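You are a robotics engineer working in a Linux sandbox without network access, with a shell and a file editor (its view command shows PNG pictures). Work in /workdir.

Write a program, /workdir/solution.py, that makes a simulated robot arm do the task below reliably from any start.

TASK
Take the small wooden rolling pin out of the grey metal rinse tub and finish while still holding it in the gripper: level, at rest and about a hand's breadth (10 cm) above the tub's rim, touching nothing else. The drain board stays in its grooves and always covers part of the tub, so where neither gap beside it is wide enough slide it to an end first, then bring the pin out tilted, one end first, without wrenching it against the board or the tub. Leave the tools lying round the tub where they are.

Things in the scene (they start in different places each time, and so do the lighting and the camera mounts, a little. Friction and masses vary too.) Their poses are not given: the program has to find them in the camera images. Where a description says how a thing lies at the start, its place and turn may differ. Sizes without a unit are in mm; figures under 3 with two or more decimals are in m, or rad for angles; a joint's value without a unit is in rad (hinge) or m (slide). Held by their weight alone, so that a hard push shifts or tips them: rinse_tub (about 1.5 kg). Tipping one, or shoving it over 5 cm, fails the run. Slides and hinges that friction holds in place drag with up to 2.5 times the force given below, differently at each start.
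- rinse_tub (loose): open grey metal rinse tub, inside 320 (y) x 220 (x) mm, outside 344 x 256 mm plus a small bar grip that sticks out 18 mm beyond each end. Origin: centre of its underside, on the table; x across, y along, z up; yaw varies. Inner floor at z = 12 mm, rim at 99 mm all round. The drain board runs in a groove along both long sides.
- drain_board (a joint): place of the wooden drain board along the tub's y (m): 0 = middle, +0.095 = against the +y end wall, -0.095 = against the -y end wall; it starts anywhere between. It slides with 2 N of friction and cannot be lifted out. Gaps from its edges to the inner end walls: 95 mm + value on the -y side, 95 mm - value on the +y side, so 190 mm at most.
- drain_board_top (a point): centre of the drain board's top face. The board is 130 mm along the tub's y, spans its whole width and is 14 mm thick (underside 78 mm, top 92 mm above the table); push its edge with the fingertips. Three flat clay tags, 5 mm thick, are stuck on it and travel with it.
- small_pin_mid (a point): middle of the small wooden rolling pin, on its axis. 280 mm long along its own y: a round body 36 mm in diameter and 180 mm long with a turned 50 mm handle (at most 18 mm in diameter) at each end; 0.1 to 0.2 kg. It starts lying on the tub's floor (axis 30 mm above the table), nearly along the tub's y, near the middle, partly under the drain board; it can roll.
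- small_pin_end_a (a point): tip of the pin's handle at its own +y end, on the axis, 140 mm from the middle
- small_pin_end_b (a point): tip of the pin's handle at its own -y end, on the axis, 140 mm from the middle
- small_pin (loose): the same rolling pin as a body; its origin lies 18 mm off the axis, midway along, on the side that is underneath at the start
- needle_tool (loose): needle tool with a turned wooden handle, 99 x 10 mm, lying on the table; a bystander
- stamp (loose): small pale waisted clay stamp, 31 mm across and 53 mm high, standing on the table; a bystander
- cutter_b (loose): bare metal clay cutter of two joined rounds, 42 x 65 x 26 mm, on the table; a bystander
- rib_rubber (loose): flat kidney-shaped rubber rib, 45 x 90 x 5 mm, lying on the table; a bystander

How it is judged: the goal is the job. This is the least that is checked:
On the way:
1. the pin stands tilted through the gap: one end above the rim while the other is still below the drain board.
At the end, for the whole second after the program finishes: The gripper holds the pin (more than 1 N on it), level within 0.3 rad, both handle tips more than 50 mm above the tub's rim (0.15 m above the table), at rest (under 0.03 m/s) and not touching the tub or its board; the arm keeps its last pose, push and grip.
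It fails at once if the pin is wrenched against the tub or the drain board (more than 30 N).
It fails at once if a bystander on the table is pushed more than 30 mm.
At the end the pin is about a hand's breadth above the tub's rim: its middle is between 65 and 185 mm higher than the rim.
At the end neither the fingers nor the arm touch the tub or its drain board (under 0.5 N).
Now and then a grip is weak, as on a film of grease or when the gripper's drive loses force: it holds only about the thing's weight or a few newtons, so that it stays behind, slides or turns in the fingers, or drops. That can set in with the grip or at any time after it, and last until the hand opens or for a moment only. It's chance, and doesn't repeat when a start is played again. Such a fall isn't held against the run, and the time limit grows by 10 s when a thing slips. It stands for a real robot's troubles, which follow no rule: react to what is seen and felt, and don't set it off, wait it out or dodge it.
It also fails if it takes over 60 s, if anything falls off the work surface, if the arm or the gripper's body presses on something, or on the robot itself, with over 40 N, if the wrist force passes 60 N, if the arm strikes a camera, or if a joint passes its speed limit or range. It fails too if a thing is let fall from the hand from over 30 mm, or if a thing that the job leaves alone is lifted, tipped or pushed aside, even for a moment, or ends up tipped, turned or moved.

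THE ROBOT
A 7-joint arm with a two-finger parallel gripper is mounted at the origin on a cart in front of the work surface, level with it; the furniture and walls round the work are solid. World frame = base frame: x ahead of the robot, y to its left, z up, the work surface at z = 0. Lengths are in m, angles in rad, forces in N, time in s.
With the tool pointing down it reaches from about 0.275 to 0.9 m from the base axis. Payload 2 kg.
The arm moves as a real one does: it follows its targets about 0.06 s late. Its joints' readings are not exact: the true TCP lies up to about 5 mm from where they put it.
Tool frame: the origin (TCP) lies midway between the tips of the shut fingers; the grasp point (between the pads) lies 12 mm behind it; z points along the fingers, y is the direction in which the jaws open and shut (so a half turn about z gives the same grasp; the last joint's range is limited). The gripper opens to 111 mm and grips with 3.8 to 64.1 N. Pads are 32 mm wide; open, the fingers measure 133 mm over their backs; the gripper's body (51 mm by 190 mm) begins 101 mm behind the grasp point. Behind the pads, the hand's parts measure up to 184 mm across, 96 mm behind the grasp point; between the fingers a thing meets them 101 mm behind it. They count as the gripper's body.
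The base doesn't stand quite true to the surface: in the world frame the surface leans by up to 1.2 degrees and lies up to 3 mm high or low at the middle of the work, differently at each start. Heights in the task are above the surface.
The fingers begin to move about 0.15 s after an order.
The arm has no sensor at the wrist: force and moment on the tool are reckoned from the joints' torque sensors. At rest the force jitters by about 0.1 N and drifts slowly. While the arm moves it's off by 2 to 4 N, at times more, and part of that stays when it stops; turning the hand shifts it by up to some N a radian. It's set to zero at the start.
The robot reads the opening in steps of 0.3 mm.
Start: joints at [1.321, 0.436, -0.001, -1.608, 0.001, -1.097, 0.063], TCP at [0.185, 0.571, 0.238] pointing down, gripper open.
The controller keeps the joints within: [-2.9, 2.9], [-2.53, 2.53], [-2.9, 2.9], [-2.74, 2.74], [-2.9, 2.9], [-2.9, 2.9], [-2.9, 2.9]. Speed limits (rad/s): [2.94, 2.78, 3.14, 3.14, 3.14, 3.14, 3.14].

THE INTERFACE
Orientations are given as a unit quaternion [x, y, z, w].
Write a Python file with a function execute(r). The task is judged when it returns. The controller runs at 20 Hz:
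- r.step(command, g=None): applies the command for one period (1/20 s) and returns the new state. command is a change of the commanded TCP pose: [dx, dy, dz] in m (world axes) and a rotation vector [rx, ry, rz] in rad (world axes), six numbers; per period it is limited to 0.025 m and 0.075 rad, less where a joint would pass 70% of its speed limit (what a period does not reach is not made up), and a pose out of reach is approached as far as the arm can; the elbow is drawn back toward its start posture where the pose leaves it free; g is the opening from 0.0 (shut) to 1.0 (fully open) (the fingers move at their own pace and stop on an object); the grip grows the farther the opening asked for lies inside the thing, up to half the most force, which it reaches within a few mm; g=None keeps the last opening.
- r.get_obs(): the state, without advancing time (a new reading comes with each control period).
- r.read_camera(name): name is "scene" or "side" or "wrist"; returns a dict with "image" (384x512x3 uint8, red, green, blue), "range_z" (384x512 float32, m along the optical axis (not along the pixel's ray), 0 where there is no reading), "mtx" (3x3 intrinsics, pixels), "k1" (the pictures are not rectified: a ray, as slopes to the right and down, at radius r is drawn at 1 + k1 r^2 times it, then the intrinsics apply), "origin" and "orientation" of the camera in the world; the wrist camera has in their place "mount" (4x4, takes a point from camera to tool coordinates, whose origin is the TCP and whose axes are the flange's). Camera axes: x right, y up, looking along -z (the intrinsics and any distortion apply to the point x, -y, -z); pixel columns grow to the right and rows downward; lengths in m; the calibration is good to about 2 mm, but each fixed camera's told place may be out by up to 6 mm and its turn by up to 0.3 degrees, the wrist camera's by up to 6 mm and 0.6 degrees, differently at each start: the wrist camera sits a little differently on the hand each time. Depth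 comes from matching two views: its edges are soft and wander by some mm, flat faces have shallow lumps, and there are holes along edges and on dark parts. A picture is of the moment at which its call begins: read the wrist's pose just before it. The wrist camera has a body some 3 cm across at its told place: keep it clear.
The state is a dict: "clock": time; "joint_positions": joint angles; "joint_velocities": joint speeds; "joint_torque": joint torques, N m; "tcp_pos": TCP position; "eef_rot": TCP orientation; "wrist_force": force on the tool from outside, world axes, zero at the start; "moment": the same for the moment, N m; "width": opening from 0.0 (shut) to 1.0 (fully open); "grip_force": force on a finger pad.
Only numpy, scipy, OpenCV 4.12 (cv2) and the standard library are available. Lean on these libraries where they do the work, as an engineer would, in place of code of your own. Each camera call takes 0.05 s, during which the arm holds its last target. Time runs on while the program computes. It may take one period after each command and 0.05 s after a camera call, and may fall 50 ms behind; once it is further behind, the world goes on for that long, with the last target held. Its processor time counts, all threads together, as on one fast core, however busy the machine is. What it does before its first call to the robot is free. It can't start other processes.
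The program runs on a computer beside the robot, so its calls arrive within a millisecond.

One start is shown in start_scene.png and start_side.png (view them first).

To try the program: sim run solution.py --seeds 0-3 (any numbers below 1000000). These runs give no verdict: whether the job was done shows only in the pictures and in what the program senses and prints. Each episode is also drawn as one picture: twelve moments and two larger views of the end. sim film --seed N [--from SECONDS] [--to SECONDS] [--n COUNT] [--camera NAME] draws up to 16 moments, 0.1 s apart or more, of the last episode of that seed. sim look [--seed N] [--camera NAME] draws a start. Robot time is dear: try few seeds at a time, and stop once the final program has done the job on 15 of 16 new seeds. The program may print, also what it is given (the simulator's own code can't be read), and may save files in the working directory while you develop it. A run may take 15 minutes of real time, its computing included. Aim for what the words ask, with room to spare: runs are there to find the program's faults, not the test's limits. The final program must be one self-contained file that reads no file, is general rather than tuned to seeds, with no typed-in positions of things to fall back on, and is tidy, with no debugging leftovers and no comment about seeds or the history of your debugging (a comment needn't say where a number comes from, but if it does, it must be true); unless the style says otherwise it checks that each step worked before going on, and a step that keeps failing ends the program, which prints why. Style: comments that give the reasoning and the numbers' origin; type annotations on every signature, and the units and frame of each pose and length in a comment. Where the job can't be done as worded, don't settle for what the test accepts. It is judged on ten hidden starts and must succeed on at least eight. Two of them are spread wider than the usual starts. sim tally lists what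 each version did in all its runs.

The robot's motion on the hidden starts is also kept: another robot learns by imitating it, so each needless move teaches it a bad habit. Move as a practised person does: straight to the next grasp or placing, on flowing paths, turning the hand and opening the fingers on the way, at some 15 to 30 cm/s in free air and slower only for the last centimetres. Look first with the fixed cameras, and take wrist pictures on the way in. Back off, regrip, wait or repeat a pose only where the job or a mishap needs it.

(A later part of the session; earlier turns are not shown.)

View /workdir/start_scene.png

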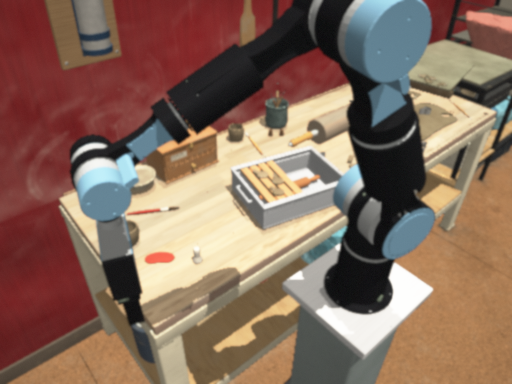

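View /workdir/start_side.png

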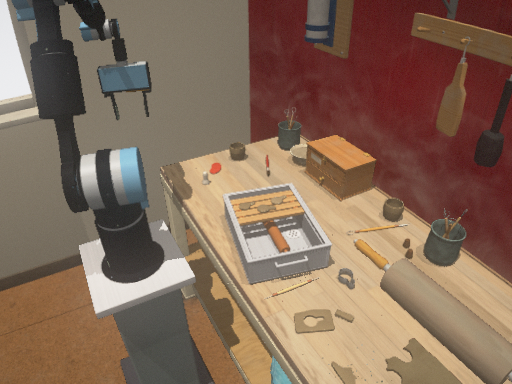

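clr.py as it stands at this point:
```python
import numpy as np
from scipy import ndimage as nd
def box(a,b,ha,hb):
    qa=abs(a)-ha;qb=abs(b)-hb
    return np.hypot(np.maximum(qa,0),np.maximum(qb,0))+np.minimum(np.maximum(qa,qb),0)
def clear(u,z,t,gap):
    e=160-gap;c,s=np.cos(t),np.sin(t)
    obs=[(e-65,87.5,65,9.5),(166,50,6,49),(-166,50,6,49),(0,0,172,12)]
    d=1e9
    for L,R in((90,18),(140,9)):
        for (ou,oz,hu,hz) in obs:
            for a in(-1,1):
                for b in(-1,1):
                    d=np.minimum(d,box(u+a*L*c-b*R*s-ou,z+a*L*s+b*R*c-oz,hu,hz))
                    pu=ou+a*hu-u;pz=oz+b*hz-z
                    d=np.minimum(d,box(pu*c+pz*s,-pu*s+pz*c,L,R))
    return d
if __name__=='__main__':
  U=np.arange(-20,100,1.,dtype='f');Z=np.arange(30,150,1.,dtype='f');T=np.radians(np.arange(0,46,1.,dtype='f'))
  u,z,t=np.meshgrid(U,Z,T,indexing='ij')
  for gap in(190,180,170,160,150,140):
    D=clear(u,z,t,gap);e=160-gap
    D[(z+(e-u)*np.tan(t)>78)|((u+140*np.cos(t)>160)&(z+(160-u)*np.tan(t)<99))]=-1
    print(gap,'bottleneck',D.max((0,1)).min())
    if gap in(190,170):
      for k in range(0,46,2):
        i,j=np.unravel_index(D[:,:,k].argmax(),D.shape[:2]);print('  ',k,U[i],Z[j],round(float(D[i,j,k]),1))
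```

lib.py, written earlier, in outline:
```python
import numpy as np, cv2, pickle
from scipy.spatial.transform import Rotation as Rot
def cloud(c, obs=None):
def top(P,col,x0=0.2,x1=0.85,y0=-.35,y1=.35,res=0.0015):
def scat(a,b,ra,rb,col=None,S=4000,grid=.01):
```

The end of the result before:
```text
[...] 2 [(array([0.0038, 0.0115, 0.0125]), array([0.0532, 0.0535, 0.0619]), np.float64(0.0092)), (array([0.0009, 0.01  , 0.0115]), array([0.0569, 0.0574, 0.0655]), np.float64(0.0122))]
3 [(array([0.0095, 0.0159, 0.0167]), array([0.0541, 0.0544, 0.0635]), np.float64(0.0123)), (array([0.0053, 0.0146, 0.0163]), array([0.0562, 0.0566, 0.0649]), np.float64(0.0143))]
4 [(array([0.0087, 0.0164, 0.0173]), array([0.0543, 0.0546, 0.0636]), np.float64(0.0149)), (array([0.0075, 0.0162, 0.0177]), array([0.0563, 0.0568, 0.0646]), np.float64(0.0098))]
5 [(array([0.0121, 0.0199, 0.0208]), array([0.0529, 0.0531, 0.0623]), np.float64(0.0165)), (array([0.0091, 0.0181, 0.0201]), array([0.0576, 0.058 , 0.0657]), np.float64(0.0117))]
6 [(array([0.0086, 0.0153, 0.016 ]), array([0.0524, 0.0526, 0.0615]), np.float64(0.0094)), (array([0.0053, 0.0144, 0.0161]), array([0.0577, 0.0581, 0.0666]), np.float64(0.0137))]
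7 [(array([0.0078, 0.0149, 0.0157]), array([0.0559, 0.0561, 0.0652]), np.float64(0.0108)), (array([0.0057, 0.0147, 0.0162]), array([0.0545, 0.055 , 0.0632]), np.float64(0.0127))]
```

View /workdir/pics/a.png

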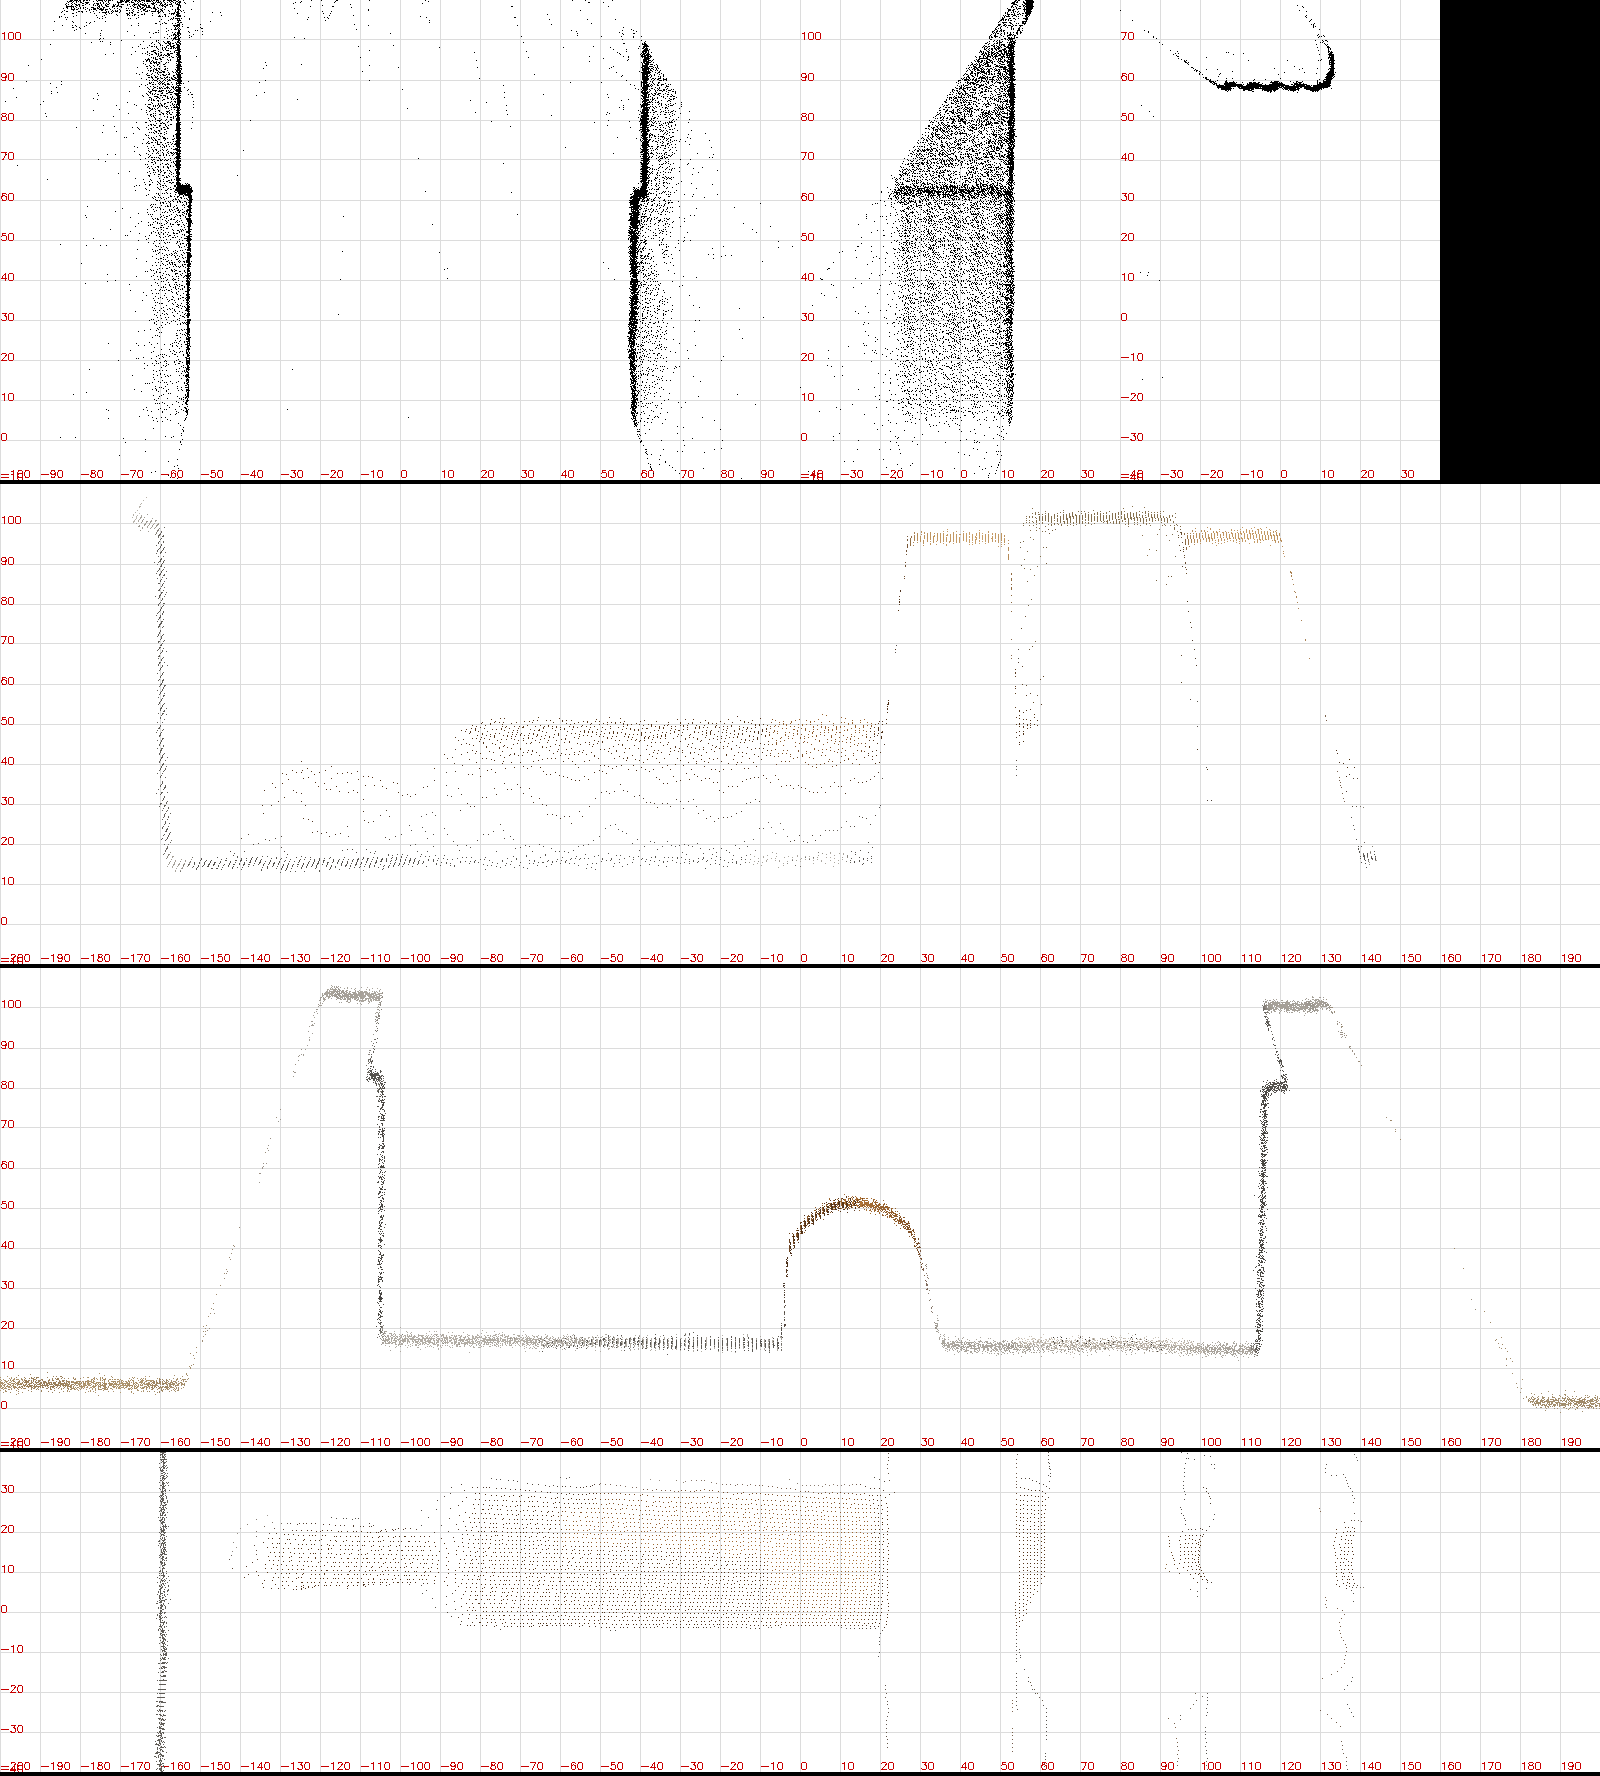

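```bash
cd /workdir; cat > opt.py <<'E'
from clr import *
from scipy.interpolate import PchipInterpolator as PC
from scipy.optimize import minimize
def dense(W,n=400):
    W=np.asarray(W,float);s=np.r_[0,np.cumsum(np.linalg.norm(np.diff(W*[1,1,200*np.pi/180],axis=0),axis=1))]
    return PC(s,W)(np.linspace(0,s[-1],n))
W0=np.array([[6,50,7],[12,63,14],[20,69,17],[40,76,19],[72,91,24],[105,120,30],[112,160,24]],float)
def full(x,u0=0): return np.vstack([[u0,30,0],x.reshape(-1,3),[105,205,0]])
def cl(D,g): return clear(D[:,0],D[:,1],np.radians(D[:,2]),g)
def cost(x):
    D=dense(full(x));c=cl(D,183);k=D[:,1]>42
    want=np.interp(D[:,1],[42,55,66,76,100,130],[11,9,7,7,14,20])
    Q=D*[1,1,3.5]
    return (np.exp((want-c)[k]/1.0)).sum()*.05+30*(np.diff(Q,2,axis=0)**2).sum()*10+.1*np.linalg.norm(np.diff(Q,axis=0),axis=1).sum()
x=minimize(cost,W0.ravel(),method='Powell').x;x=minimize(cost,x,method='BFGS').x
W=np.round(x.reshape(-1,3)*2)/2;print(W)
for g in(190,185,180):
  for u0 in(-15,0,15):
    D=dense(full(W,u0));c=cl(D,g);print(g,u0,c[D[:,1]>42].min().round(1))
D=dense(full(W));print(np.c_[D,cl(D,188)][::16].round(1))
E
python3 opt.py
cat > v4.py <<'E'
from lib import *
I={'eef_rot':[0,0,0,1],'tcp_pos':np.zeros(3)}
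for s in range(8):
    d=pickle.load(open(f'd/s{s}.pkl','rb'));P,m=cloud(d['wrist'],I);P=P[m];P=P[(P[:,2]<.02)&(P[:,2]>-.09)&(abs(P[:,0])<.03)];r=[]
    for sg in(-1,1):
        Q=P[P[:,1]*sg>0]*[1,sg,1];L=Q[(Q[:,2]>-.05)&(Q[:,2]<-.012)]
        fx=np.percentile(L[:,0],90);py=np.median(L[(L[:,0]<fx-.005)&(L[:,0]>fx-.025),1]);F=Q[(Q[:,1]>py+.003)&(Q[:,1]<py+.008)&(abs(Q[:,0]-fx)<.003)];fx=np.median(F[(F[:,2]>-.05)&(F[:,2]<-.012),0])
        S=Q[(Q[:,0]<fx-.005)&(Q[:,0]>fx-.025)&(abs(Q[:,1]-py-.0015)<.0005)&(abs(Q[:,2]+.06)<.012)]
        r+=[fx,py,np.median(S[:,2]),np.percentile(F[abs(F[:,0]-fx)<.0006,2],99.5),len(S)/1e3]
    print(s,(np.array(r)*1e3).round(1))
out=pickle.load(open('d/w0.pkl','rb'));h=cv2.cvtColor(out[2][1]['wrist']['image'],cv2.COLOR_RGB2HSV)
for n,(u,v) in dict(pin=(300,140),pinsh=(290,220),handle=(293,280),board=(200,80),batten=(140,50),tag=(280,25),floor=(180,200),floorsh=(240,200),wall=(135,200),table=(50,100),pad=(370,270)).items(): print(n,h[v-2:v+3,u-2:u+3].reshape(-1,3).mean(0).round(),h[v-2:v+3,u-2:u+3].reshape(-1,3).std(0).round())
E
python3 v4.py
```

```text
[[  9.5  62.   13. ]
 [ 11.   63.   14.5]
 [ 47.5  80.   22. ]
 [ 27.   70.   18.5]
 [ 86.5  98.   26.5]
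 [119.5 123.5  28. ]
 [132.5 154.   20.5]]
190 -15 3.9
190 0 3.9
190 15 3.9
185 -15 3.9
185 0 3.9
185 15 3.9
180 -15 3.8
180 0 3.8
180 15 3.8
[[  0.   30.    0.    0. ]
 [  1.7  42.6   3.2   7.6]
 [  4.2  52.2   6.7  11.4]
 [  7.3  59.   10.4   7.1]
 [ 10.9  62.9  14.4   6.3]
 [ 22.   68.5  17.8   4.1]
 [ 37.8  75.7  20.6   6.1]
 [ 47.3  79.9  22.    7.2]
 [ 37.   74.9  20.2   6.1]
 [ 27.2  70.1  18.5   5. ]
 [ 33.7  72.8  19.6   5.4]
 [ 47.2  78.6  21.7   6.5]
 [ 63.8  86.2  24.1   8.9]
 [ 80.1  94.3  26.   12.8]
 [ 93.4 102.2  26.9  15. ]
 [107.  111.4  27.6  17.5]
 [118.  121.4  28.   21.5]
 [124.9 132.2  27.   24. ]
 [130.4 143.8  23.8  26.6]
 [132.5 154.5  20.4  30.5]
 [131.9 164.1  17.3  33.5]
 [130.1 173.4  14.1  41.6]
 [126.7 182.3  10.7  53.8]
 [121.5 190.6   7.2  68.1]
 [114.1 198.4   3.6  83.7]]
0 [ 12.7  52.9 -62.6  -7.7 113.   13.   58.4 -61.4  -6.  175. ]
1 [ 13.6  58.5 -61.8  -4.7 113.   13.7  52.7 -62.2  -6.  231. ]
2 [ 12.1  53.5 -59.3  -2.  113.   11.1  57.6 -60.6  -2.3 265. ]
3 [ 16.2  54.6 -63.1  -9.3 126.   16.1  57.  -62.5  -7.5 173. ]
4 [ 16.9  54.7 -55.7  -0.7 111.   17.5  57.  -55.7   1.7 182. ]
5 [ 20.5  53.2 -57.8  -3.4 113.   19.9  58.4 -59.   -4.6 203. ]
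6 [ 15.7  52.8 -65.2  -9.8 118.   15.8  58.4 -64.8  -8.2 211. ]
7 [ 15.3  56.2 -61.7  -7.3 119.   15.9  55.4 -63.5  -5.6 262. ]
pin [ 15. 172. 172.] [1. 4. 3.]
pinsh [ 14. 175.  88.] [ 2. 13.  3.]
handle [ 14. 175.  92.] [ 1. 14.  3.]
board [ 17. 127. 196.] [0. 3. 3.]
batten [ 15. 177. 162.] [1. 5. 2.]
tag [ 19. 107. 133.] [1. 4. 2.]
floor [ 18.  20. 176.] [2. 2. 2.]
floorsh [26. 22. 90.] [30.  6.  2.]
wall [25. 21. 78.] [32. 10.  3.]
table [ 18.  95. 176.] [1. 3. 1.]
pad [39. 53. 60.] [ 8. 12.  4.]
```

```bash
cd /workdir; cat > opt2.py <<'E'
from clr import *
from scipy.interpolate import PchipInterpolator as PC
Z=np.arange(55,140,.25);T=np.arange(12,33,.1);z,t=np.meshgrid(Z,np.radians(T),indexing='ij')
for u in(12,16,18,20,22,25,30,40,50,60,80,100,115):
    D=clear(u,z,t,186);D[(z+(-26-u)*np.tan(t)>78)|((u+140*np.cos(t)>160)&(z+(160-u)*np.tan(t)<99))]=-1
    i,j=np.unravel_index(D.argmax(),D.shape);print(u,Z[i],T[j].round(1),D[i,j].round(1))
def dense(W,n=400):
    W=np.asarray(W,float);s=np.r_[0,np.cumsum(np.linalg.norm(np.diff(W*[1,1,200*np.pi/180],axis=0),axis=1))]
    return PC(s,W)(np.linspace(0,s[-1],n))
def cl(D,g): return clear(D[:,0],D[:,1],np.radians(D[:,2]),g)
W=[[6,49,5],[12,61,13],[21,67.5,16.8],[40,75,19],[70,90,23],[102,117,26],[115,157,20],[115,205,0]]
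for g in(190,185,180):
  for u0 in(-15,0,15):
    D=dense([[u0,30,0]]+W);c=cl(D,g);print(g,u0,c[D[:,1]>42].min().round(1))
D=dense([[0,30,0]]+W);print(np.c_[D,cl(D,188),cl(D,180)][::16].round(1))
E
python3 opt2.py
```

```text
12 58.75 12.0 8.7
16 64.0 15.2 6.5
18 66.75 16.9 5.4
20 68.5 17.8 5.1
22 69.25 18.1 5.2
25 70.0 18.2 5.5
30 71.5 18.7 6.1
40 74.25 19.3 7.3
50 77.5 20.2 8.7
60 82.75 22.0 9.8
80 114.0 32.9 18.4
100 120.0 32.9 24.2
115 125.0 32.9 28.3
190 -15 2.0
190 0 2.0
190 15 2.0
185 -15 2.0
185 0 2.0
185 15 2.0
180 -15 -2.1
180 0 -2.2
180 15 -2.1
[[  0.   30.    0.    0.    0. ]
 [  2.9  40.    2.1   6.7   6.7]
 [  5.6  48.1   4.6  10.9  10.9]
 [  7.9  53.6   7.6  10.9   9.8]
 [ 10.   58.1  10.9   8.8   7.3]
 [ 13.6  62.6  14.    7.    5.1]
 [ 20.5  67.2  16.7   2.8   2.8]
 [ 30.6  71.5  18.1   4.9   3.9]
 [ 41.8  75.8  19.2   7.1   4.4]
 [ 52.2  80.5  20.7   8.    5.2]
 [ 62.4  85.6  22.1   8.3   5.9]
 [ 72.3  91.4  23.3   9.7   6.1]
 [ 82.7  98.3  24.4  13.3  13.3]
 [ 92.7 106.2  25.4  17.3  13.9]
 [100.5 114.7  26.   14.3  10.8]
 [105.7 124.2  25.6   7.3   3.8]
 [110.2 135.2  24.3   6.9  -1.1]
 [113.6 146.4  22.3   9.8   2.3]
 [115.  156.4  20.1  14.7   7.2]
 [115.  164.8  18.   20.3  16.6]
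 [115.  172.9  15.6  31.4  29.6]
 [115.  180.6  13.   44.2  43.4]
 [115.  187.8  10.1  57.9  57.5]
 [115.  194.3   6.9  71.8  71.7]
 [115.  200.2   3.4  85.7  85.7]]
```

```bash
cd /workdir; sed -i 's/^W=.*/W=[[6,49,5],[13,61,13],[21,68.7,17.8],[45,77,20.5],[80,102,27],[110,134,32],[120,170,23],[120,205,0]]/; s/^for u in(12.*/for u in():/' opt2.py; python3 opt2.py
cat > solution.py <<'E'
"""Take the small rolling pin out of the rinse tub and hold it level above the rim.

The fixed cameras find the tub and its board; a wrist picture on the way in refines
them and finds the pin. If the wider gap is too narrow, the open fingers push the
board to the nearer end. They then take the pin at its middle and thread it out, one
end first, while touch and the wrist camera watch the grip.

Units are m, rad, s and N. A pose is a 4x4 matrix taking local points to the world.
Frames:
  world  the robot's base.
  tub    origin at the centre of the underside, z up, y along the tub TOWARD THE WIDER
         GAP (the tub is symmetric, so the board is always pushed toward -y).
  pin    origin at the middle of the axis, y along it toward the end that leaves first.
  tool   origin at the TCP, z along the fingers, y across the jaws.
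"""
from dataclasses import dataclass
from functools import lru_cache
from typing import Any, Callable, Optional

import cv2
import numpy as np
from scipy.interpolate import CubicHermiteSpline, PchipInterpolator
from scipy.optimize import least_squares
from scipy.spatial.transform import Rotation

Array = np.ndarray
Waypoint = tuple[Array, float]  # TCP pose (world), top speed on the way to it (m/s)

# Sizes from the task's description (m; heights are in the tub frame).
TUB_INNER = np.array([0.110, 0.160])  # half sizes in x and y
TUB_OUTER = np.array([0.128, 0.172])
FLOOR_Z, RIM_Z = 0.012, 0.099
BOARD_LENGTH, BOARD_UNDER_Z, BOARD_TOP_Z, TAG_TOP_Z = 0.130, 0.078, 0.092, 0.097
EDGE_AT_END = BOARD_LENGTH - TUB_INNER[1]  # tub y of the board's free edge, pushed home
PIN_HALF, BODY_HALF, BODY_RADIUS, HANDLE_RADIUS = 0.140, 0.090, 0.018, 0.009
JAW_SPAN, PAD_HALF = 0.111, 0.016
PERIOD = 0.05  # s

PAD_LENGTH = 0.060  # m from the TCP to the pads' upper ledge, measured in wrist pictures
OPEN = 0.066 / JAW_SPAN  # leaves 15 mm on each side of the pin
GRIP_DEPTH = 0.011  # m of fingertip below the pin's axis, which leaves 7 mm to the floor
FINGER_ROOM = 0.012  # m kept between a descending finger and the board's edge
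PUSH_Z = 0.070  # tub z of the fingertips: below the board's underside, 22 mm over the pin
LOOK_Z = 0.200  # tub z of the TCP from which the wrist camera sees the whole gap

# The pin's way out: tub y (m), tub z (m) of its middle, and its tilt (rad). It follows
# the greatest clearance in the tub's long section, worked out from the sizes above. The
# third row is the bottleneck, where the upper tip rounds the rim: about 5 mm all round
# with the full gap, still about 4 mm with a gap of 180 mm, and nothing at 150 mm. The
# last row is level and 106 mm above the rim.
WAY_OUT = np.array([
    [0.006, 0.0490, 0.087], [0.013, 0.0610, 0.227], [0.021, 0.0687, 0.311],
    [0.045, 0.0770, 0.358], [0.080, 0.1020, 0.471], [0.110, 0.1340, 0.559],
    [0.120, 0.1700, 0.401], [0.120, 0.2050, 0.000]])
WIDE_ENOUGH = 0.180  # m of gap

FREE, NEAR, THREAD, TOUCH = 0.28, 0.15, 0.08, 0.04  # speeds, m/s
ACCELERATION = 0.7  # m/s^2
LEVER = 0.2  # m of path that a turn of one radian counts as

# The force reading is off by 2 to 4 N in motion and the board drags with up to 5 N;
# this is above both and well below the 30 N that count as wrenching.
BLOCKED_FORCE = 13.0  # N
GREY_SATURATION = 60  # of 255: the tub shows about 20, the woods 95 and more
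ATTEMPTS = 5


class Mishap(Exception):
    """A step did not work; the message says what was seen or felt."""


# ------------------------------------------------------------------------- geometry

def make_pose(position: Any, rotvec: Any = (0.0, 0.0, 0.0)) -> Array:
    """Pose from a position (m) and a rotation vector (rad) in the parent frame."""
    pose = np.eye(4)
    pose[:3, :3] = cv2.Rodrigues(np.array(rotvec, float))[0]
    pose[:3, 3] = position
    return pose


def pose_from_axes(position: Array, y_axis: Array, z_hint: Array) -> Array:
    """World pose with the given y axis and its z axis as near as can be to z_hint."""
    y = unit(y_axis)
    x = unit(np.cross(y, z_hint))
    pose = make_pose(position)
    pose[:3, :3] = np.column_stack([x, y, np.cross(x, y)])
    return pose


def unit(vector: Array) -> Array:
    return vector / max(np.linalg.norm(vector), 1e-9)


def to_world(pose: Array, points: Any) -> Array:
    """Points (m) of the pose's own frame, in its parent frame."""
    return np.asarray(points) @ pose[:3, :3].T + pose[:3, 3]


def to_local(pose: Array, points: Array) -> Array:
    """Points (m) of the parent frame, in the pose's own frame."""
    return (points - pose[:3, 3]) @ pose[:3, :3]


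def thin(points: Array, count: int) -> Array:
    """At most `count` of the points, evenly picked: computing costs robot time."""
    return points[np.linspace(0, len(points) - 1, min(count, len(points))).astype(int)]


HALF_TURN = make_pose([0, 0, 0], [0, 0, np.pi])


# ----------------------------------------------------------------------- perception

@dataclass
class Cloud:
    points: Array  # N x 3, m, world frame unless said otherwise
    hsv: Array  # N x 3, OpenCV's ranges

    @property
    def grey(self) -> Array:
        return self.hsv[:, 1] < GREY_SATURATION

    def __add__(self, other: "Cloud") -> "Cloud":
        return Cloud(np.vstack([self.points, other.points]), np.vstack([self.hsv, other.hsv]))


@dataclass
class Scene:
    tub: Array  # pose, world
    edge: float  # tub y (m) of the board's edge at the wider gap
    pin: Array  # pose, world


@lru_cache
def pixel_rays(mtx: tuple, k1: float, shape: tuple, stride: int) -> Array:
    """Each pixel's point at 1 m of range, in camera axes (y up, looking along -z)."""
    rows, cols = np.mgrid[:shape[0]:stride, :shape[1]:stride]
    pixels = np.stack([cols, rows], -1).reshape(-1, 1, 2).astype(float)
    slopes = cv2.undistortPoints(pixels, np.reshape(mtx, (3, 3)), np.array([k1, 0, 0, 0]))[:, 0]
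    return np.column_stack([slopes[:, 0], -slopes[:, 1], -np.ones(len(slopes))])


def make_cloud(shot: dict, tcp: Optional[Array] = None, stride: int = 1) -> Cloud:
    """A picture as coloured points; the wrist camera needs the TCP's pose."""
    if tcp is None:
        camera = make_pose(shot["origin"], Rotation.from_quat(shot["orientation"]).as_rotvec())
    else:
        camera = tcp @ shot["mount"]
    depth = shot["range_z"]
    # Soft depth edges leave points hanging in the air: drop pixels where the range jumps.
    block = np.ones((3, 3), np.uint8)
    jump = cv2.dilate(depth, block) - cv2.erode(np.where(depth > 0, depth, np.float32(9)), block)
    good = ((depth > 0) & (jump < 0.03 * depth))[::stride, ::stride].ravel()
    rays = pixel_rays(tuple(np.ravel(shot["mtx"])), shot["k1"], depth.shape, stride)
    points = rays[good] * depth[::stride, ::stride].reshape(-1, 1)[good]
    hsv = cv2.cvtColor(shot["image"], cv2.COLOR_RGB2HSV)[::stride, ::stride]
    return Cloud(to_world(camera, points), hsv.reshape(-1, 3)[good])


def mount_correction(shot: dict) -> Array:
    """Shift (a pose in the tool frame) that puts the open fingers where they really are.

    The wrist camera's told place is out by as much as the pin's whole clearance. The
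    fingers' flanks give x, the pads' faces y, and the ledge at the pads' top z.
    """
    points = make_cloud(shot, np.eye(4)).points
    points = points[(abs(points[:, 0]) < 0.03) & (abs(points[:, 2] + 0.045) < 0.033)]
    found = []
    for side in (-1, 1):
        x, y, z = (points[points[:, 1] * side > 0] * [1, side, 1]).T
        on_pad = z > 0.01 - PAD_LENGTH
        if on_pad.sum() < 200:
            return np.eye(4)
        flank = np.percentile(x[on_pad], 90)
        inner = abs(x - flank + PAD_HALF) < 0.01
        face = np.median(y[on_pad & inner])
        ledge = inner & (abs(y - face - 0.0015) < 0.0005) & (abs(z + PAD_LENGTH) < 0.012)
        found.append([flank, side * face, np.median(z[ledge]) if ledge.any() else -PAD_LENGTH])
    shift = np.array([PAD_HALF, 0, -PAD_LENGTH]) - np.mean(found, axis=0)
    return make_pose(np.clip(np.nan_to_num(shift), -0.008, 0.008))


def tub_distance(points: Array) -> Array:
    """Signed distance (m) from points in the tub frame to the tub and the table under it."""
    x, y, z = abs(points[:, 0]), abs(points[:, 1]), points[:, 2]
    block = np.maximum(np.maximum(x - TUB_OUTER[0], y - TUB_OUTER[1]), z - RIM_Z)
    hollow = np.minimum(np.minimum(TUB_INNER[0] - x, TUB_INNER[1] - y), z - FLOOR_Z)
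    return np.minimum(np.maximum(block, hollow), z)


def fit_tub(cloud: Cloud, guess: Array) -> Array:
    """Refine the tub's world pose from a guess that is good to about 15 mm."""
    points = to_local(guess, cloud.points)
    outside = np.maximum(abs(points[:, 0]) - TUB_OUTER[0], abs(points[:, 1]) - TUB_OUTER[1])
    metal = points[cloud.grey & (outside < 0.015)]
    metal = metal[abs(tub_distance(metal)) < 0.02]
    table = points[(abs(outside - 0.07) < 0.05) & (abs(points[:, 2]) < 0.015)]
    wall = metal[:, 2] > FLOOR_Z + 0.02
    end = abs(metal[:, 0]) < TUB_INNER[0] - 0.015
    if min((wall & end).sum(), (wall & ~end).sum()) < 40:
        raise Mishap("too little of the tub is in view")
    # Each kind of surface fixes other coordinates, so each gets its share of the points.
    groups = (metal[wall & end], metal[wall & ~end], metal[~wall], table)
    sample = np.vstack([thin(group, 300) for group in groups])

    def misfit(change: Array) -> Array:
        return tub_distance(to_local(make_pose(change[:3], change[3:]), sample))

    change = least_squares(misfit, np.zeros(6), loss="soft_l1", f_scale=0.001,
                           x_scale=[0.01] * 3 + [0.05] * 3, ftol=1e-4, max_nfev=20).x
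    return guess @ make_pose(change[:3], change[3:])


def find_tub(cloud: Cloud) -> Array:
    """The tub's world pose from the fixed cameras, with +y toward the wider gap."""
    points = cloud.points
    reach = np.hypot(points[:, 0], points[:, 1])
    ahead = (points[:, 0] > 0.1) & (reach > 0.2) & (reach < 1.0)
    near_table = ahead & (abs(points[:, 2] - 0.05) < 0.08)
    cloud = Cloud(points[near_table], cloud.hsv[near_table])
    # Seen from above, the upper walls are a grey rectangle: search its place and turn.
    cell, half = 0.006, 40  # m per cell; cells from the template's centre to its border
    corner = np.array([-0.1, -0.9])  # world xy (m) of the map's first cell
    walls = cloud.points[cloud.grey & (abs(cloud.points[:, 2] - 0.08) < 0.035)]
    seen = np.histogram2d(*((walls[:, :2] - corner) / cell).T, [np.arange(201), np.arange(301)])[0]
    seen = (seen > 0).astype(np.float32)
    grid = np.mgrid[-half:half + 1, -half:half + 1, 0:1].reshape(3, -1).T * cell
    best, guess = 0.0, np.eye(4)
    for yaw in np.arange(-np.pi / 2, np.pi / 2, 0.05):
        local = to_local(make_pose([0, 0, 0], [0, 0, yaw]), grid)[:, :2]
        outline = abs((abs(local) - (TUB_INNER + TUB_OUTER) / 2).max(axis=1)) < 0.01
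        template = (outline / outline.sum()).reshape(2 * half + 1, -1).astype(np.float32)
        _, score, _, (col, row) = cv2.minMaxLoc(cv2.matchTemplate(seen, template, cv2.TM_CCORR))
        if score > best:
            centre = corner + (np.array([row, col]) + half + 0.5) * cell
            best, guess = score, make_pose([*centre, 0], [0, 0, yaw])
    if best < 0.3:
        raise Mishap("the fixed cameras do not show the tub")
    tub = fit_tub(cloud, guess)
    return tub @ HALF_TURN if np.percentile(board_points(cloud, tub)[:, 1], [3, 97]).sum() > 0 else tub


def board_points(cloud: Cloud, tub: Array) -> Array:
    """Points (m, tub frame) on the board's top face."""
    points = to_local(tub, cloud.points[~cloud.grey])
    points = points[(abs(points[:, 0]) < 0.09) & (abs(points[:, 1]) < TUB_INNER[1] - 0.008)
                    & (abs(points[:, 2] - BOARD_TOP_Z) < 0.005)]
    if len(points) < 50:
        raise Mishap("the drain board is not in view")
    return points


def board_edge(cloud: Cloud, tub: Array) -> float:
    """Tub y (m) of the board's free edge; the median over strips ignores pin and fingers."""
    points = board_points(cloud, tub)
    strip = np.floor(points[:, 0] / 0.012)
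    return float(np.median([points[strip == k, 1].max() for k in np.unique(strip)]))


def pin_coloured(cloud: Cloud) -> Array:
    """The cloud's points of strong orange-brown: the pin shows hue 15, saturation 175."""
    hue, saturation, value = cloud.hsv.T
    return cloud.points[(hue > 4) & (hue < 22) & (saturation > 115) & (value > 30)]


def pin_points(cloud: Cloud, tub: Array, edge: float) -> Array:
    """Pin-coloured points (m, world) that belong to neither table, tub nor board."""
    points = to_local(tub, pin_coloured(cloud))
    x, y, z = points.T
    board = ((abs(x) < TUB_OUTER[0]) & (abs(y - edge + BOARD_LENGTH / 2) < BOARD_LENGTH / 2 + 0.007)
             & (z > BOARD_UNDER_Z - 0.012) & (z < TAG_TOP_Z + 0.005))
    return to_world(tub, points[~board & (tub_distance(points) > 0.007) & (z < 0.25)])


def fit_pin(points: Array, guess: Array) -> Array:
    """The pin's world pose from points (m, world) on it.

    The guess bounds the search, picks the leading end, and settles the place along the
    axis when no shoulder is in view.
    """
    points = thin(points[np.linalg.norm(points - guess[:3, 3], axis=1) < PIN_HALF + 0.04], 700)
    if len(points) < 40:
        raise Mishap("the pin is not in view")
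    # Start from the line through two points that most other points lie near.
    first, second = points[np.random.default_rng(0).integers(len(points), size=(2, 40))]
    near = max((np.linalg.norm(np.cross(points - a, unit(b - a)), axis=1) < 1.4 * BODY_RADIUS
                for a, b in zip(first, second) if (a != b).any()), key=np.sum)
    points = points[near]
    axis = np.linalg.svd(points - points.mean(axis=0), full_matrices=False)[2][0]
    axis = axis if axis @ guess[:3, 1] > 0 else -axis
    pin = pose_from_axes(points.mean(axis=0), axis, np.array([0, 0, 1.0])) @ make_pose([0, 0, -0.012])

    def surface_distance(along: Array, radius: Array) -> Array:
        body = np.maximum(abs(along) - BODY_HALF, radius - BODY_RADIUS)
        # The turned handles are on average 1 mm thinner than at their thickest.
        return np.minimum(body, np.maximum(abs(along) - PIN_HALF, radius - HANDLE_RADIUS + 0.001))

    def moved(change: Array) -> Array:
        return pin @ make_pose([change[0], 0, change[1]], [change[2], 0, change[3]])

    def misfit(change: Array) -> Array:
        x, y, z = to_local(moved(change), points).T
        return surface_distance(y, np.hypot(x, z))

    # The shoulders are steps, which give no gradient: search along the axis, fit across.
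    for span, pitch in ((PIN_HALF, 0.004), (0.04, 0.001)):
        x, y, z = to_local(pin, points).T
        shifts = np.arange(-span, span, pitch)
        cost = np.minimum(abs(surface_distance(y - shifts[:, None], np.hypot(x, z))), 0.01).mean(axis=1)
        cost += 0.002 * abs(shifts - to_local(pin, guess[:3, 3])[1])
        pin = pin @ make_pose([0, shifts[cost.argmin()], 0])
        fit = least_squares(misfit, np.zeros(4), loss="soft_l1", f_scale=0.001,
                            x_scale=[0.01, 0.01, 0.1, 0.1], ftol=1e-4, max_nfev=15)
        pin = moved(fit.x)
    if np.median(abs(fit.fun)) > 0.004:
        raise Mishap("what is in view is not shaped like the pin")
    return pose_from_axes(pin[:3, 3], pin[:3, 1], np.array([0, 0, 1.0]))


def pin_in_hand(cloud: Cloud) -> tuple[float, float]:
    """Slope (rad) and depth behind the TCP (m) of the held pin's axis, from a tool-frame cloud."""
    x, y, z = pin_coloured(cloud).T
    ridge = (abs(y) < 0.008) & (abs(x) < 0.05) & (abs(z + 0.025) < 0.03)
    if ridge.sum() < 30:
        raise Mishap("the pin is not seen between the fingers")
    axis_z = z[ridge] + np.sqrt(BODY_RADIUS ** 2 - y[ridge] ** 2)
    dx, dz, x0, z0 = cv2.fitLine(np.column_stack([x[ridge], axis_z]) * 1e3, cv2.DIST_HUBER, 0, 0.01, 0.01)[:, 0]
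    return float(np.arctan(dz / dx)), float(x0 * dz / dx - z0) / 1e3


# --------------------------------------------------------------------------- motion

class Arm:
    """Plays smooth paths period by period; a new path takes over without a stop."""

    def __init__(self, robot: Any) -> None:
        self.robot = robot
        self.state = robot.get_obs()
        self.target = self.tcp  # commanded TCP pose, world
        self.velocity = np.zeros(6)  # of the target: m/s and LEVER * rad/s, world axes
        self.opening = 1.0
        self.mount_fix = mount_correction(robot.read_camera("wrist"))
        self.halt()

    @property
    def tcp(self) -> Array:
        """Measured TCP pose, world."""
        return make_pose(self.state["tcp_pos"], Rotation.from_quat(self.state["eef_rot"]).as_rotvec())

    @property
    def width(self) -> float:
        """Opening of the jaws, m."""
        return self.state["width"] * JAW_SPAN

    @property
    def force(self) -> Array:
        """Force on the tool, N, world axes."""
        return np.array(self.state["wrist_force"])

    @property
    def passed(self) -> int:
        """How many waypoints of the present path lie behind."""
        return int(np.sum(self.arrivals <= self.time))

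    def halt(self) -> None:
        here = self.target
        self.path: Callable[[float], Array] = lambda time: here
        self.time, self.arrivals = 0.0, np.zeros(1)

    def plan(self, waypoints: list[Waypoint]) -> None:
        """Start a path through the waypoints, ending at rest on the last."""
        start = self.target
        knots = np.array([np.zeros(6)] + [self.offset(start, pose) for pose, _ in waypoints])
        chord = np.r_[0, np.cumsum(np.linalg.norm(np.diff(knots, axis=0), axis=1) + 1e-6)]
        # Shape-preserving slopes round the corners without overshooting a waypoint.
        slopes = PchipInterpolator(chord, knots)(chord, 1)
        entry_speed = np.linalg.norm(self.velocity)
        if entry_speed > TOUCH:
            slopes[0] = self.velocity / entry_speed
        curve = CubicHermiteSpline(chord, knots, slopes)

        where = np.linspace(0, chord[-1], 300)
        steps = np.diff(curve(where), axis=0)
        lengths = np.linalg.norm(steps, axis=1) + 1e-9
        bend = np.linalg.norm(np.diff(steps / lengths[:, None], axis=0), axis=1) / lengths[1:]
        allowed = np.array([speed for _, speed in waypoints])[np.searchsorted(chord, where[1:-1]) - 1]
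        squared = np.r_[entry_speed ** 2, np.minimum(allowed ** 2, ACCELERATION / (bend + 1e-6)), 0]
        # v^2 changes by at most 2 a s, speeding up and braking alike.
        gain = 2 * ACCELERATION * np.r_[0, np.cumsum(lengths)]
        speed = np.sqrt((squared + abs(gain[:, None] - gain)).min(axis=1))
        times = np.r_[0, np.cumsum(2 * lengths / (speed[1:] + speed[:-1]))]

        def path(time: float) -> Array:
            change = curve(np.interp(time, times, where))
            pose = make_pose([0, 0, 0], change[3:] / LEVER) @ start
            pose[:3, 3] = start[:3, 3] + change[:3]
            return pose

        self.path, self.time, self.arrivals = path, 0.0, np.interp(chord[1:], where, times)

    @staticmethod
    def offset(start: Array, end: Array) -> Array:
        """Shift (m) and LEVER times the turn (rad) between two poses, world axes."""
        turn = Rotation.from_matrix(end[:3, :3] @ start[:3, :3].T).as_rotvec()
        return np.r_[end[:3, 3] - start[:3, 3], LEVER * turn]

    def tick(self, periods: float = 1.0) -> None:
        """Send one command, which advances the path by so many periods."""
        self.time += periods * PERIOD
        pose = self.path(self.time)
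        change = self.offset(self.target, pose)
        self.target, self.velocity = pose, change / (periods * PERIOD)
        self.state = self.robot.step(np.r_[change[:3], change[3:] / LEVER], self.opening)

    def look(self) -> tuple[dict, Array]:
        """A wrist picture on the move, and the world pose of the TCP that goes with it.

        The target stands still during the call, so the commands before and after it
        each make up half of that period and the arm keeps its pace.
        """
        self.tick(1.5)
        tcp = self.tcp @ self.mount_fix
        shot = self.robot.read_camera("wrist")
        self.tick(1.5)
        return shot, tcp

    def run(self, waypoint: int = -1, early: float = 0.0) -> None:
        """Follow the path until `early` s before a waypoint; stop if something blocks it."""
        unloaded = self.force
        while self.time < self.arrivals[waypoint] - early:
            self.tick()
            if np.linalg.norm(self.force - unloaded) > BLOCKED_FORCE:
                self.halt()
                raise Mishap("the hand is blocked")

    def move_jaws(self, opening: float) -> None:
        """Order an opening (0 to 1) and return when the fingers have come to rest."""
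        self.opening = opening
        widths = []
        for _ in range(24):
            self.tick()
            widths.append(self.width)
            if len(widths) > 5 and np.ptp(widths[-3:]) < 0.0007:  # they start 0.15 s late
                return


# ---------------------------------------------------------------------------- the job

def hand_pose(frame: Array, point: Any) -> Array:
    """World TCP pose at a point (m) of the tub or pin frame, pointing down, jaws across y."""
    position = to_world(frame, point)
    pose = pose_from_axes(position, frame[:3, 0], -frame[:3, 2])
    # The last joint is near zero when tool x points away from the base. Of the two equal
    # grasps take the one nearer to 1 rad left of that: the short turn from the start,
    # and always within the joint's range.
    heading = np.arctan2(frame[1, 3], frame[0, 3]) + 1.0
    return pose if pose[:2, 0] @ [np.cos(heading), np.sin(heading)] > 0 else pose @ HALF_TURN


def is_trapped(scene: Scene) -> bool:
    """Whether the pin's trailing end is under the board, so that it can't go straight up."""
    x, y, z = to_local(scene.tub, to_world(scene.pin, [0, -PIN_HALF, 0]))
    return abs(x) < TUB_OUTER[0] and -TUB_OUTER[1] - 0.02 < y < scene.edge + 0.01 and z < BOARD_UNDER_Z


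def needs_push(scene: Scene) -> bool:
    return is_trapped(scene) and TUB_INNER[1] - scene.edge < WIDE_ENOUGH


def push_path(scene: Scene) -> list[Waypoint]:
    """Down beside the board's edge and on to the end, with the open fingers over the pin."""
    x = np.clip(to_local(scene.tub, scene.pin[:3, 3])[0], -0.04, 0.04)
    touch = scene.edge + PAD_HALF  # tub y of the TCP when the fingers' flanks meet the board
    home = EDGE_AT_END + PAD_HALF + 0.002  # 2 mm short, so as not to shove the tub
    stops = [(touch + FINGER_ROOM + 0.002, RIM_Z + 0.01, NEAR),
             (touch + FINGER_ROOM - 0.002, PUSH_Z + 0.008, NEAR),
             (touch - 0.001, PUSH_Z, THREAD), (home + 0.005, PUSH_Z, NEAR), (home, PUSH_Z, TOUCH)]
    return [(hand_pose(scene.tub, [x, y, z]), speed) for y, z, speed in stops]


def grasp_pose(scene: Scene) -> Array:
    """World TCP pose at the pin's middle, where it balances, or as near as the board allows."""
    along = 0.0
    if is_trapped(scene):
        x = to_local(scene.tub, scene.pin[:3, 3])[0]
        corners = [[x + side, scene.edge, TAG_TOP_Z] for side in (-0.04, 0.04)]
        edge = to_local(scene.pin, to_world(scene.tub, corners))[:, 1].max()
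        along = max(0.0, edge + PAD_HALF + FINGER_ROOM)
    return hand_pose(scene.pin, [0, along, -GRIP_DEPTH])


def grasp_path(scene: Scene, heights: tuple[float, ...]) -> list[Waypoint]:
    """Down onto the pin along the fingers, through points so many m above the grasp."""
    grasp = grasp_pose(scene)
    return [(grasp @ make_pose([0, 0, -height]), NEAR) for height in heights] + [(grasp, THREAD)]


def way_in(scene: Scene) -> list[Waypoint]:
    return push_path(scene) if needs_push(scene) else grasp_path(scene, (0.085, 0.025))


def fixed_view(arm: Arm) -> Cloud:
    return make_cloud(arm.robot.read_camera("scene")) + make_cloud(arm.robot.read_camera("side"))


def approach(arm: Arm, rough: Scene) -> Scene:
    """Swing in over the work, measure it with the wrist camera and correct the path."""
    descent = way_in(rough)
    above = descent[0][0].copy()
    # Stay a little toward where the hand comes from, so that it arcs into the descent.
    back = arm.target[:2, 3] - above[:2, 3]
    above[:2, 3] += unit(back) * min(0.025, np.linalg.norm(back))
    above[2, 3] += LOOK_Z - RIM_Z - 0.01
    arm.opening = OPEN
    arm.plan([(above, FREE)] + descent)
    arm.run(0, early=2 * PERIOD)
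    cloud = make_cloud(*arm.look(), stride=2)
    arm.tick()  # commands between the fits keep the arm moving
    tub = fit_tub(cloud, rough.tub)
    arm.tick()
    edge = board_edge(cloud, tub)
    scene = Scene(tub, edge, fit_pin(pin_points(cloud, tub, edge), rough.pin))
    arm.plan(way_in(scene))
    return scene


def push_board(arm: Arm, scene: Scene) -> Scene:
    """Finish the planned push, check the gap, and head for the pin, now in full view."""
    arm.run(early=2 * PERIOD)
    cloud = make_cloud(*arm.look(), stride=2)
    edge = board_edge(cloud, scene.tub)
    scene = Scene(scene.tub, edge, fit_pin(pin_points(cloud, scene.tub, edge), scene.pin))
    if needs_push(scene):
        raise Mishap("the board did not reach the end")
    arm.plan(grasp_path(scene, (0.03,)))
    return scene


def grip(arm: Arm) -> None:
    """Finish the planned descent and close the jaws on the pin's body."""
    arm.run(early=2 * PERIOD)  # the fingers' delay covers the rest of the way
    arm.move_jaws(0.0)
    if abs(arm.width - 2 * BODY_RADIUS) > 0.005:
        raise Mishap(f"the jaws stopped at {arm.width * 1e3:.0f} mm, not on the pin's body")


def way_out(scene: Scene) -> list[Waypoint]:
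    """World poses of the PIN, with speeds, from where it lies to the final hold."""
    x, y, z = to_local(scene.tub, scene.pin[:3, 3])
    return [(scene.tub @ make_pose([x, y, z], [tilt, 0, 0]), THREAD if z < RIM_Z else NEAR)
            for y, z, tilt in WAY_OUT]


def bring_out(arm: Arm, scene: Scene) -> None:
    hold = np.linalg.inv(scene.pin) @ grasp_pose(scene)
    arm.plan([(pose @ hold, speed) for pose, speed in way_out(scene)])
    while arm.time < arm.arrivals[-1] + 0.3:
        for _ in range(5):
            arm.tick()
        print(round(arm.time,2), np.round(pin_in_hand(make_cloud(arm.look()[0], arm.mount_fix, 2)),4))


def execute(r: Any) -> None:
    cv2.setNumThreads(1)
    arm = Arm(r)
    view = fixed_view(arm)
    tub = find_tub(view)
    scene = Scene(tub, board_edge(view, tub), tub @ make_pose([0, 0, FLOOR_Z + BODY_RADIUS]))
    scene = approach(arm, scene)
    if needs_push(scene):
        scene = push_board(arm, scene)
    grip(arm)
    bring_out(arm, scene)
E
cat > t1.py <<'E'
from solution import *
import pickle,time
np.set_printoptions(precision=4,suppress=True)
cv2.setNumThreads(1)
def show(T): return np.r_[T[:3,3],Rotation.from_matrix(T[:3,:3]).as_euler('ZYX')]
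for s in range(8):
    d=pickle.load(open(f'd/s{s}.pkl','rb'));t=time.process_time()
    m=mount_correction(d['wrist']);v=make_cloud(d['scene'])+make_cloud(d['side']);t1=time.process_time();T=find_tub(v)
    print(s,m[:3,3],show(T),round(board_edge(v,T),4),t1-t,time.process_time()-t)
    if s==0:T0,m0=T,m
for o,c in pickle.load(open('d/w0.pkl','rb'))[1:]:
    t=time.process_time();cl=make_cloud(c['wrist'],make_pose(o['tcp_pos'],Rotation.from_quat(o['eef_rot']).as_rotvec())@m0,2);t1=time.process_time()
    T=fit_tub(cl,T0);t2=time.process_time();e=board_edge(cl,T);p=fit_pin(pin_points(cl,T,e),T@make_pose([0,0,.03]))
    print(show(T),e,show(np.linalg.inv(T)@p),t1-t,t2-t1,time.process_time()-t2)
E
OMP_NUM_THREADS=1 python3 t1.py
```

```text
190 -15 4.5
190 0 4.5
190 15 4.5
185 -15 4.5
185 0 4.5
185 15 4.5
180 -15 3.3
180 0 3.3
180 15 3.3
[[  0.   30.    0.    0.    0. ]
 [  3.1  40.9   2.4   7.2   7.2]
 [  6.1  49.3   5.1  11.3  11.3]
 [  8.9  54.9   8.5  10.3   9.1]
 [ 12.   59.7  12.1   8.3   6.6]
 [ 16.3  64.9  15.6   6.4   4.4]
 [ 23.1  69.8  18.2   5.4   3.3]
 [ 35.4  73.7  19.5   6.4   4.6]
 [ 47.6  78.3  20.9   8.    5.8]
 [ 57.9  84.4  22.7   9.2   6.1]
 [ 67.5  91.5  24.6   9.8   6.1]
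 [ 76.8  99.2  26.4  16.4   8.6]
 [ 86.2 107.3  28.1  19.   15.2]
 [ 96.2 116.3  30.   19.9  15.9]
 [104.9 125.9  31.5  19.7  15.5]
 [110.6 135.5  32.   17.6  11.5]
 [114.7 146.   30.6  17.5   9.5]
 [117.9 156.7  27.7  18.   10.1]
 [119.8 166.4  24.4  23.2  15.9]
 [120.  173.9  21.4  27.2  21.7]
 [120.  180.8  18.3  36.   32.8]
 [120.  187.2  15.   47.7  45.8]
 [120.  193.   11.5  60.6  59.4]
 [120.  198.1   7.8  73.9  73.2]
 [120.  202.2   3.9  87.2  86.7]]
0 [ 0.0032 -0.0028  0.002 ] [ 0.4749  0.1047 -0.0004 -3.0068 -0.0036 -0.0185] -0.0325 0.14600613700000004 0.271554543
1 [0.0023 0.0029 0.0019] [ 0.5478  0.0162 -0.0058 -0.0976  0.0134 -0.0028] 0.0324 0.055336734999999915 0.1583980279999999
2 [ 0.0044 -0.002  -0.0001] [ 0.5086  0.0108 -0.0007  2.6735  0.0075 -0.008 ] 0.038 0.04469039600000002 0.15335835200000003
3 [-0.0001 -0.0012  0.0028] [ 0.5054  0.0232 -0.0022 -0.1941 -0.0176  0.0133] -0.0133 0.04252469800000003 0.14835298399999997
4 [-0.0012 -0.0012 -0.0044] [ 0.4908  0.0051  0.003   3.0182 -0.0143  0.0056] 0.047 0.03778311099999998 0.133064101
5 [-0.0041 -0.0025 -0.0018] [ 0.4786  0.1428  0.0044  0.4014 -0.0089  0.012 ] -0.0213 0.03490228899999992 0.1342906209999999
6 [ 0.0004 -0.0028  0.005 ] [ 0.4546 -0.0354  0.0049  3.0848 -0.0101 -0.0061] -0.0264 0.03769169900000002 0.13711639799999986
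7 [0.0004 0.0004 0.0023] [ 0.5412  0.0649  0.002  -0.3655 -0.0075  0.0151] 0.0214 0.03675613700000002 0.13699535600000012
[ 0.4715  0.1093  0.0017 -2.987  -0.0108 -0.0061] -0.02854856869997423 [-0.0086 -0.0011  0.0297 -0.0143  0.0109  0.0005] 0.00923474099999999 0.00815699000000003 0.011921923000000056
[ 0.472   0.1102  0.0015 -2.9862 -0.0121 -0.0049] -0.027579313138497548 [-0.0087  0.0002  0.0298 -0.0199  0.0122 -0.0007] 0.0045700269999999765 0.007584599999999941 0.012551433000000056
[ 0.472   0.1102  0.0015 -2.9882 -0.0121 -0.0055] -0.027554953474142642 [-0.0087 -0.0001  0.0298 -0.0175  0.0122 -0.0014] 0.004650972999999947 0.006422719999999993 0.015735440000000045
```

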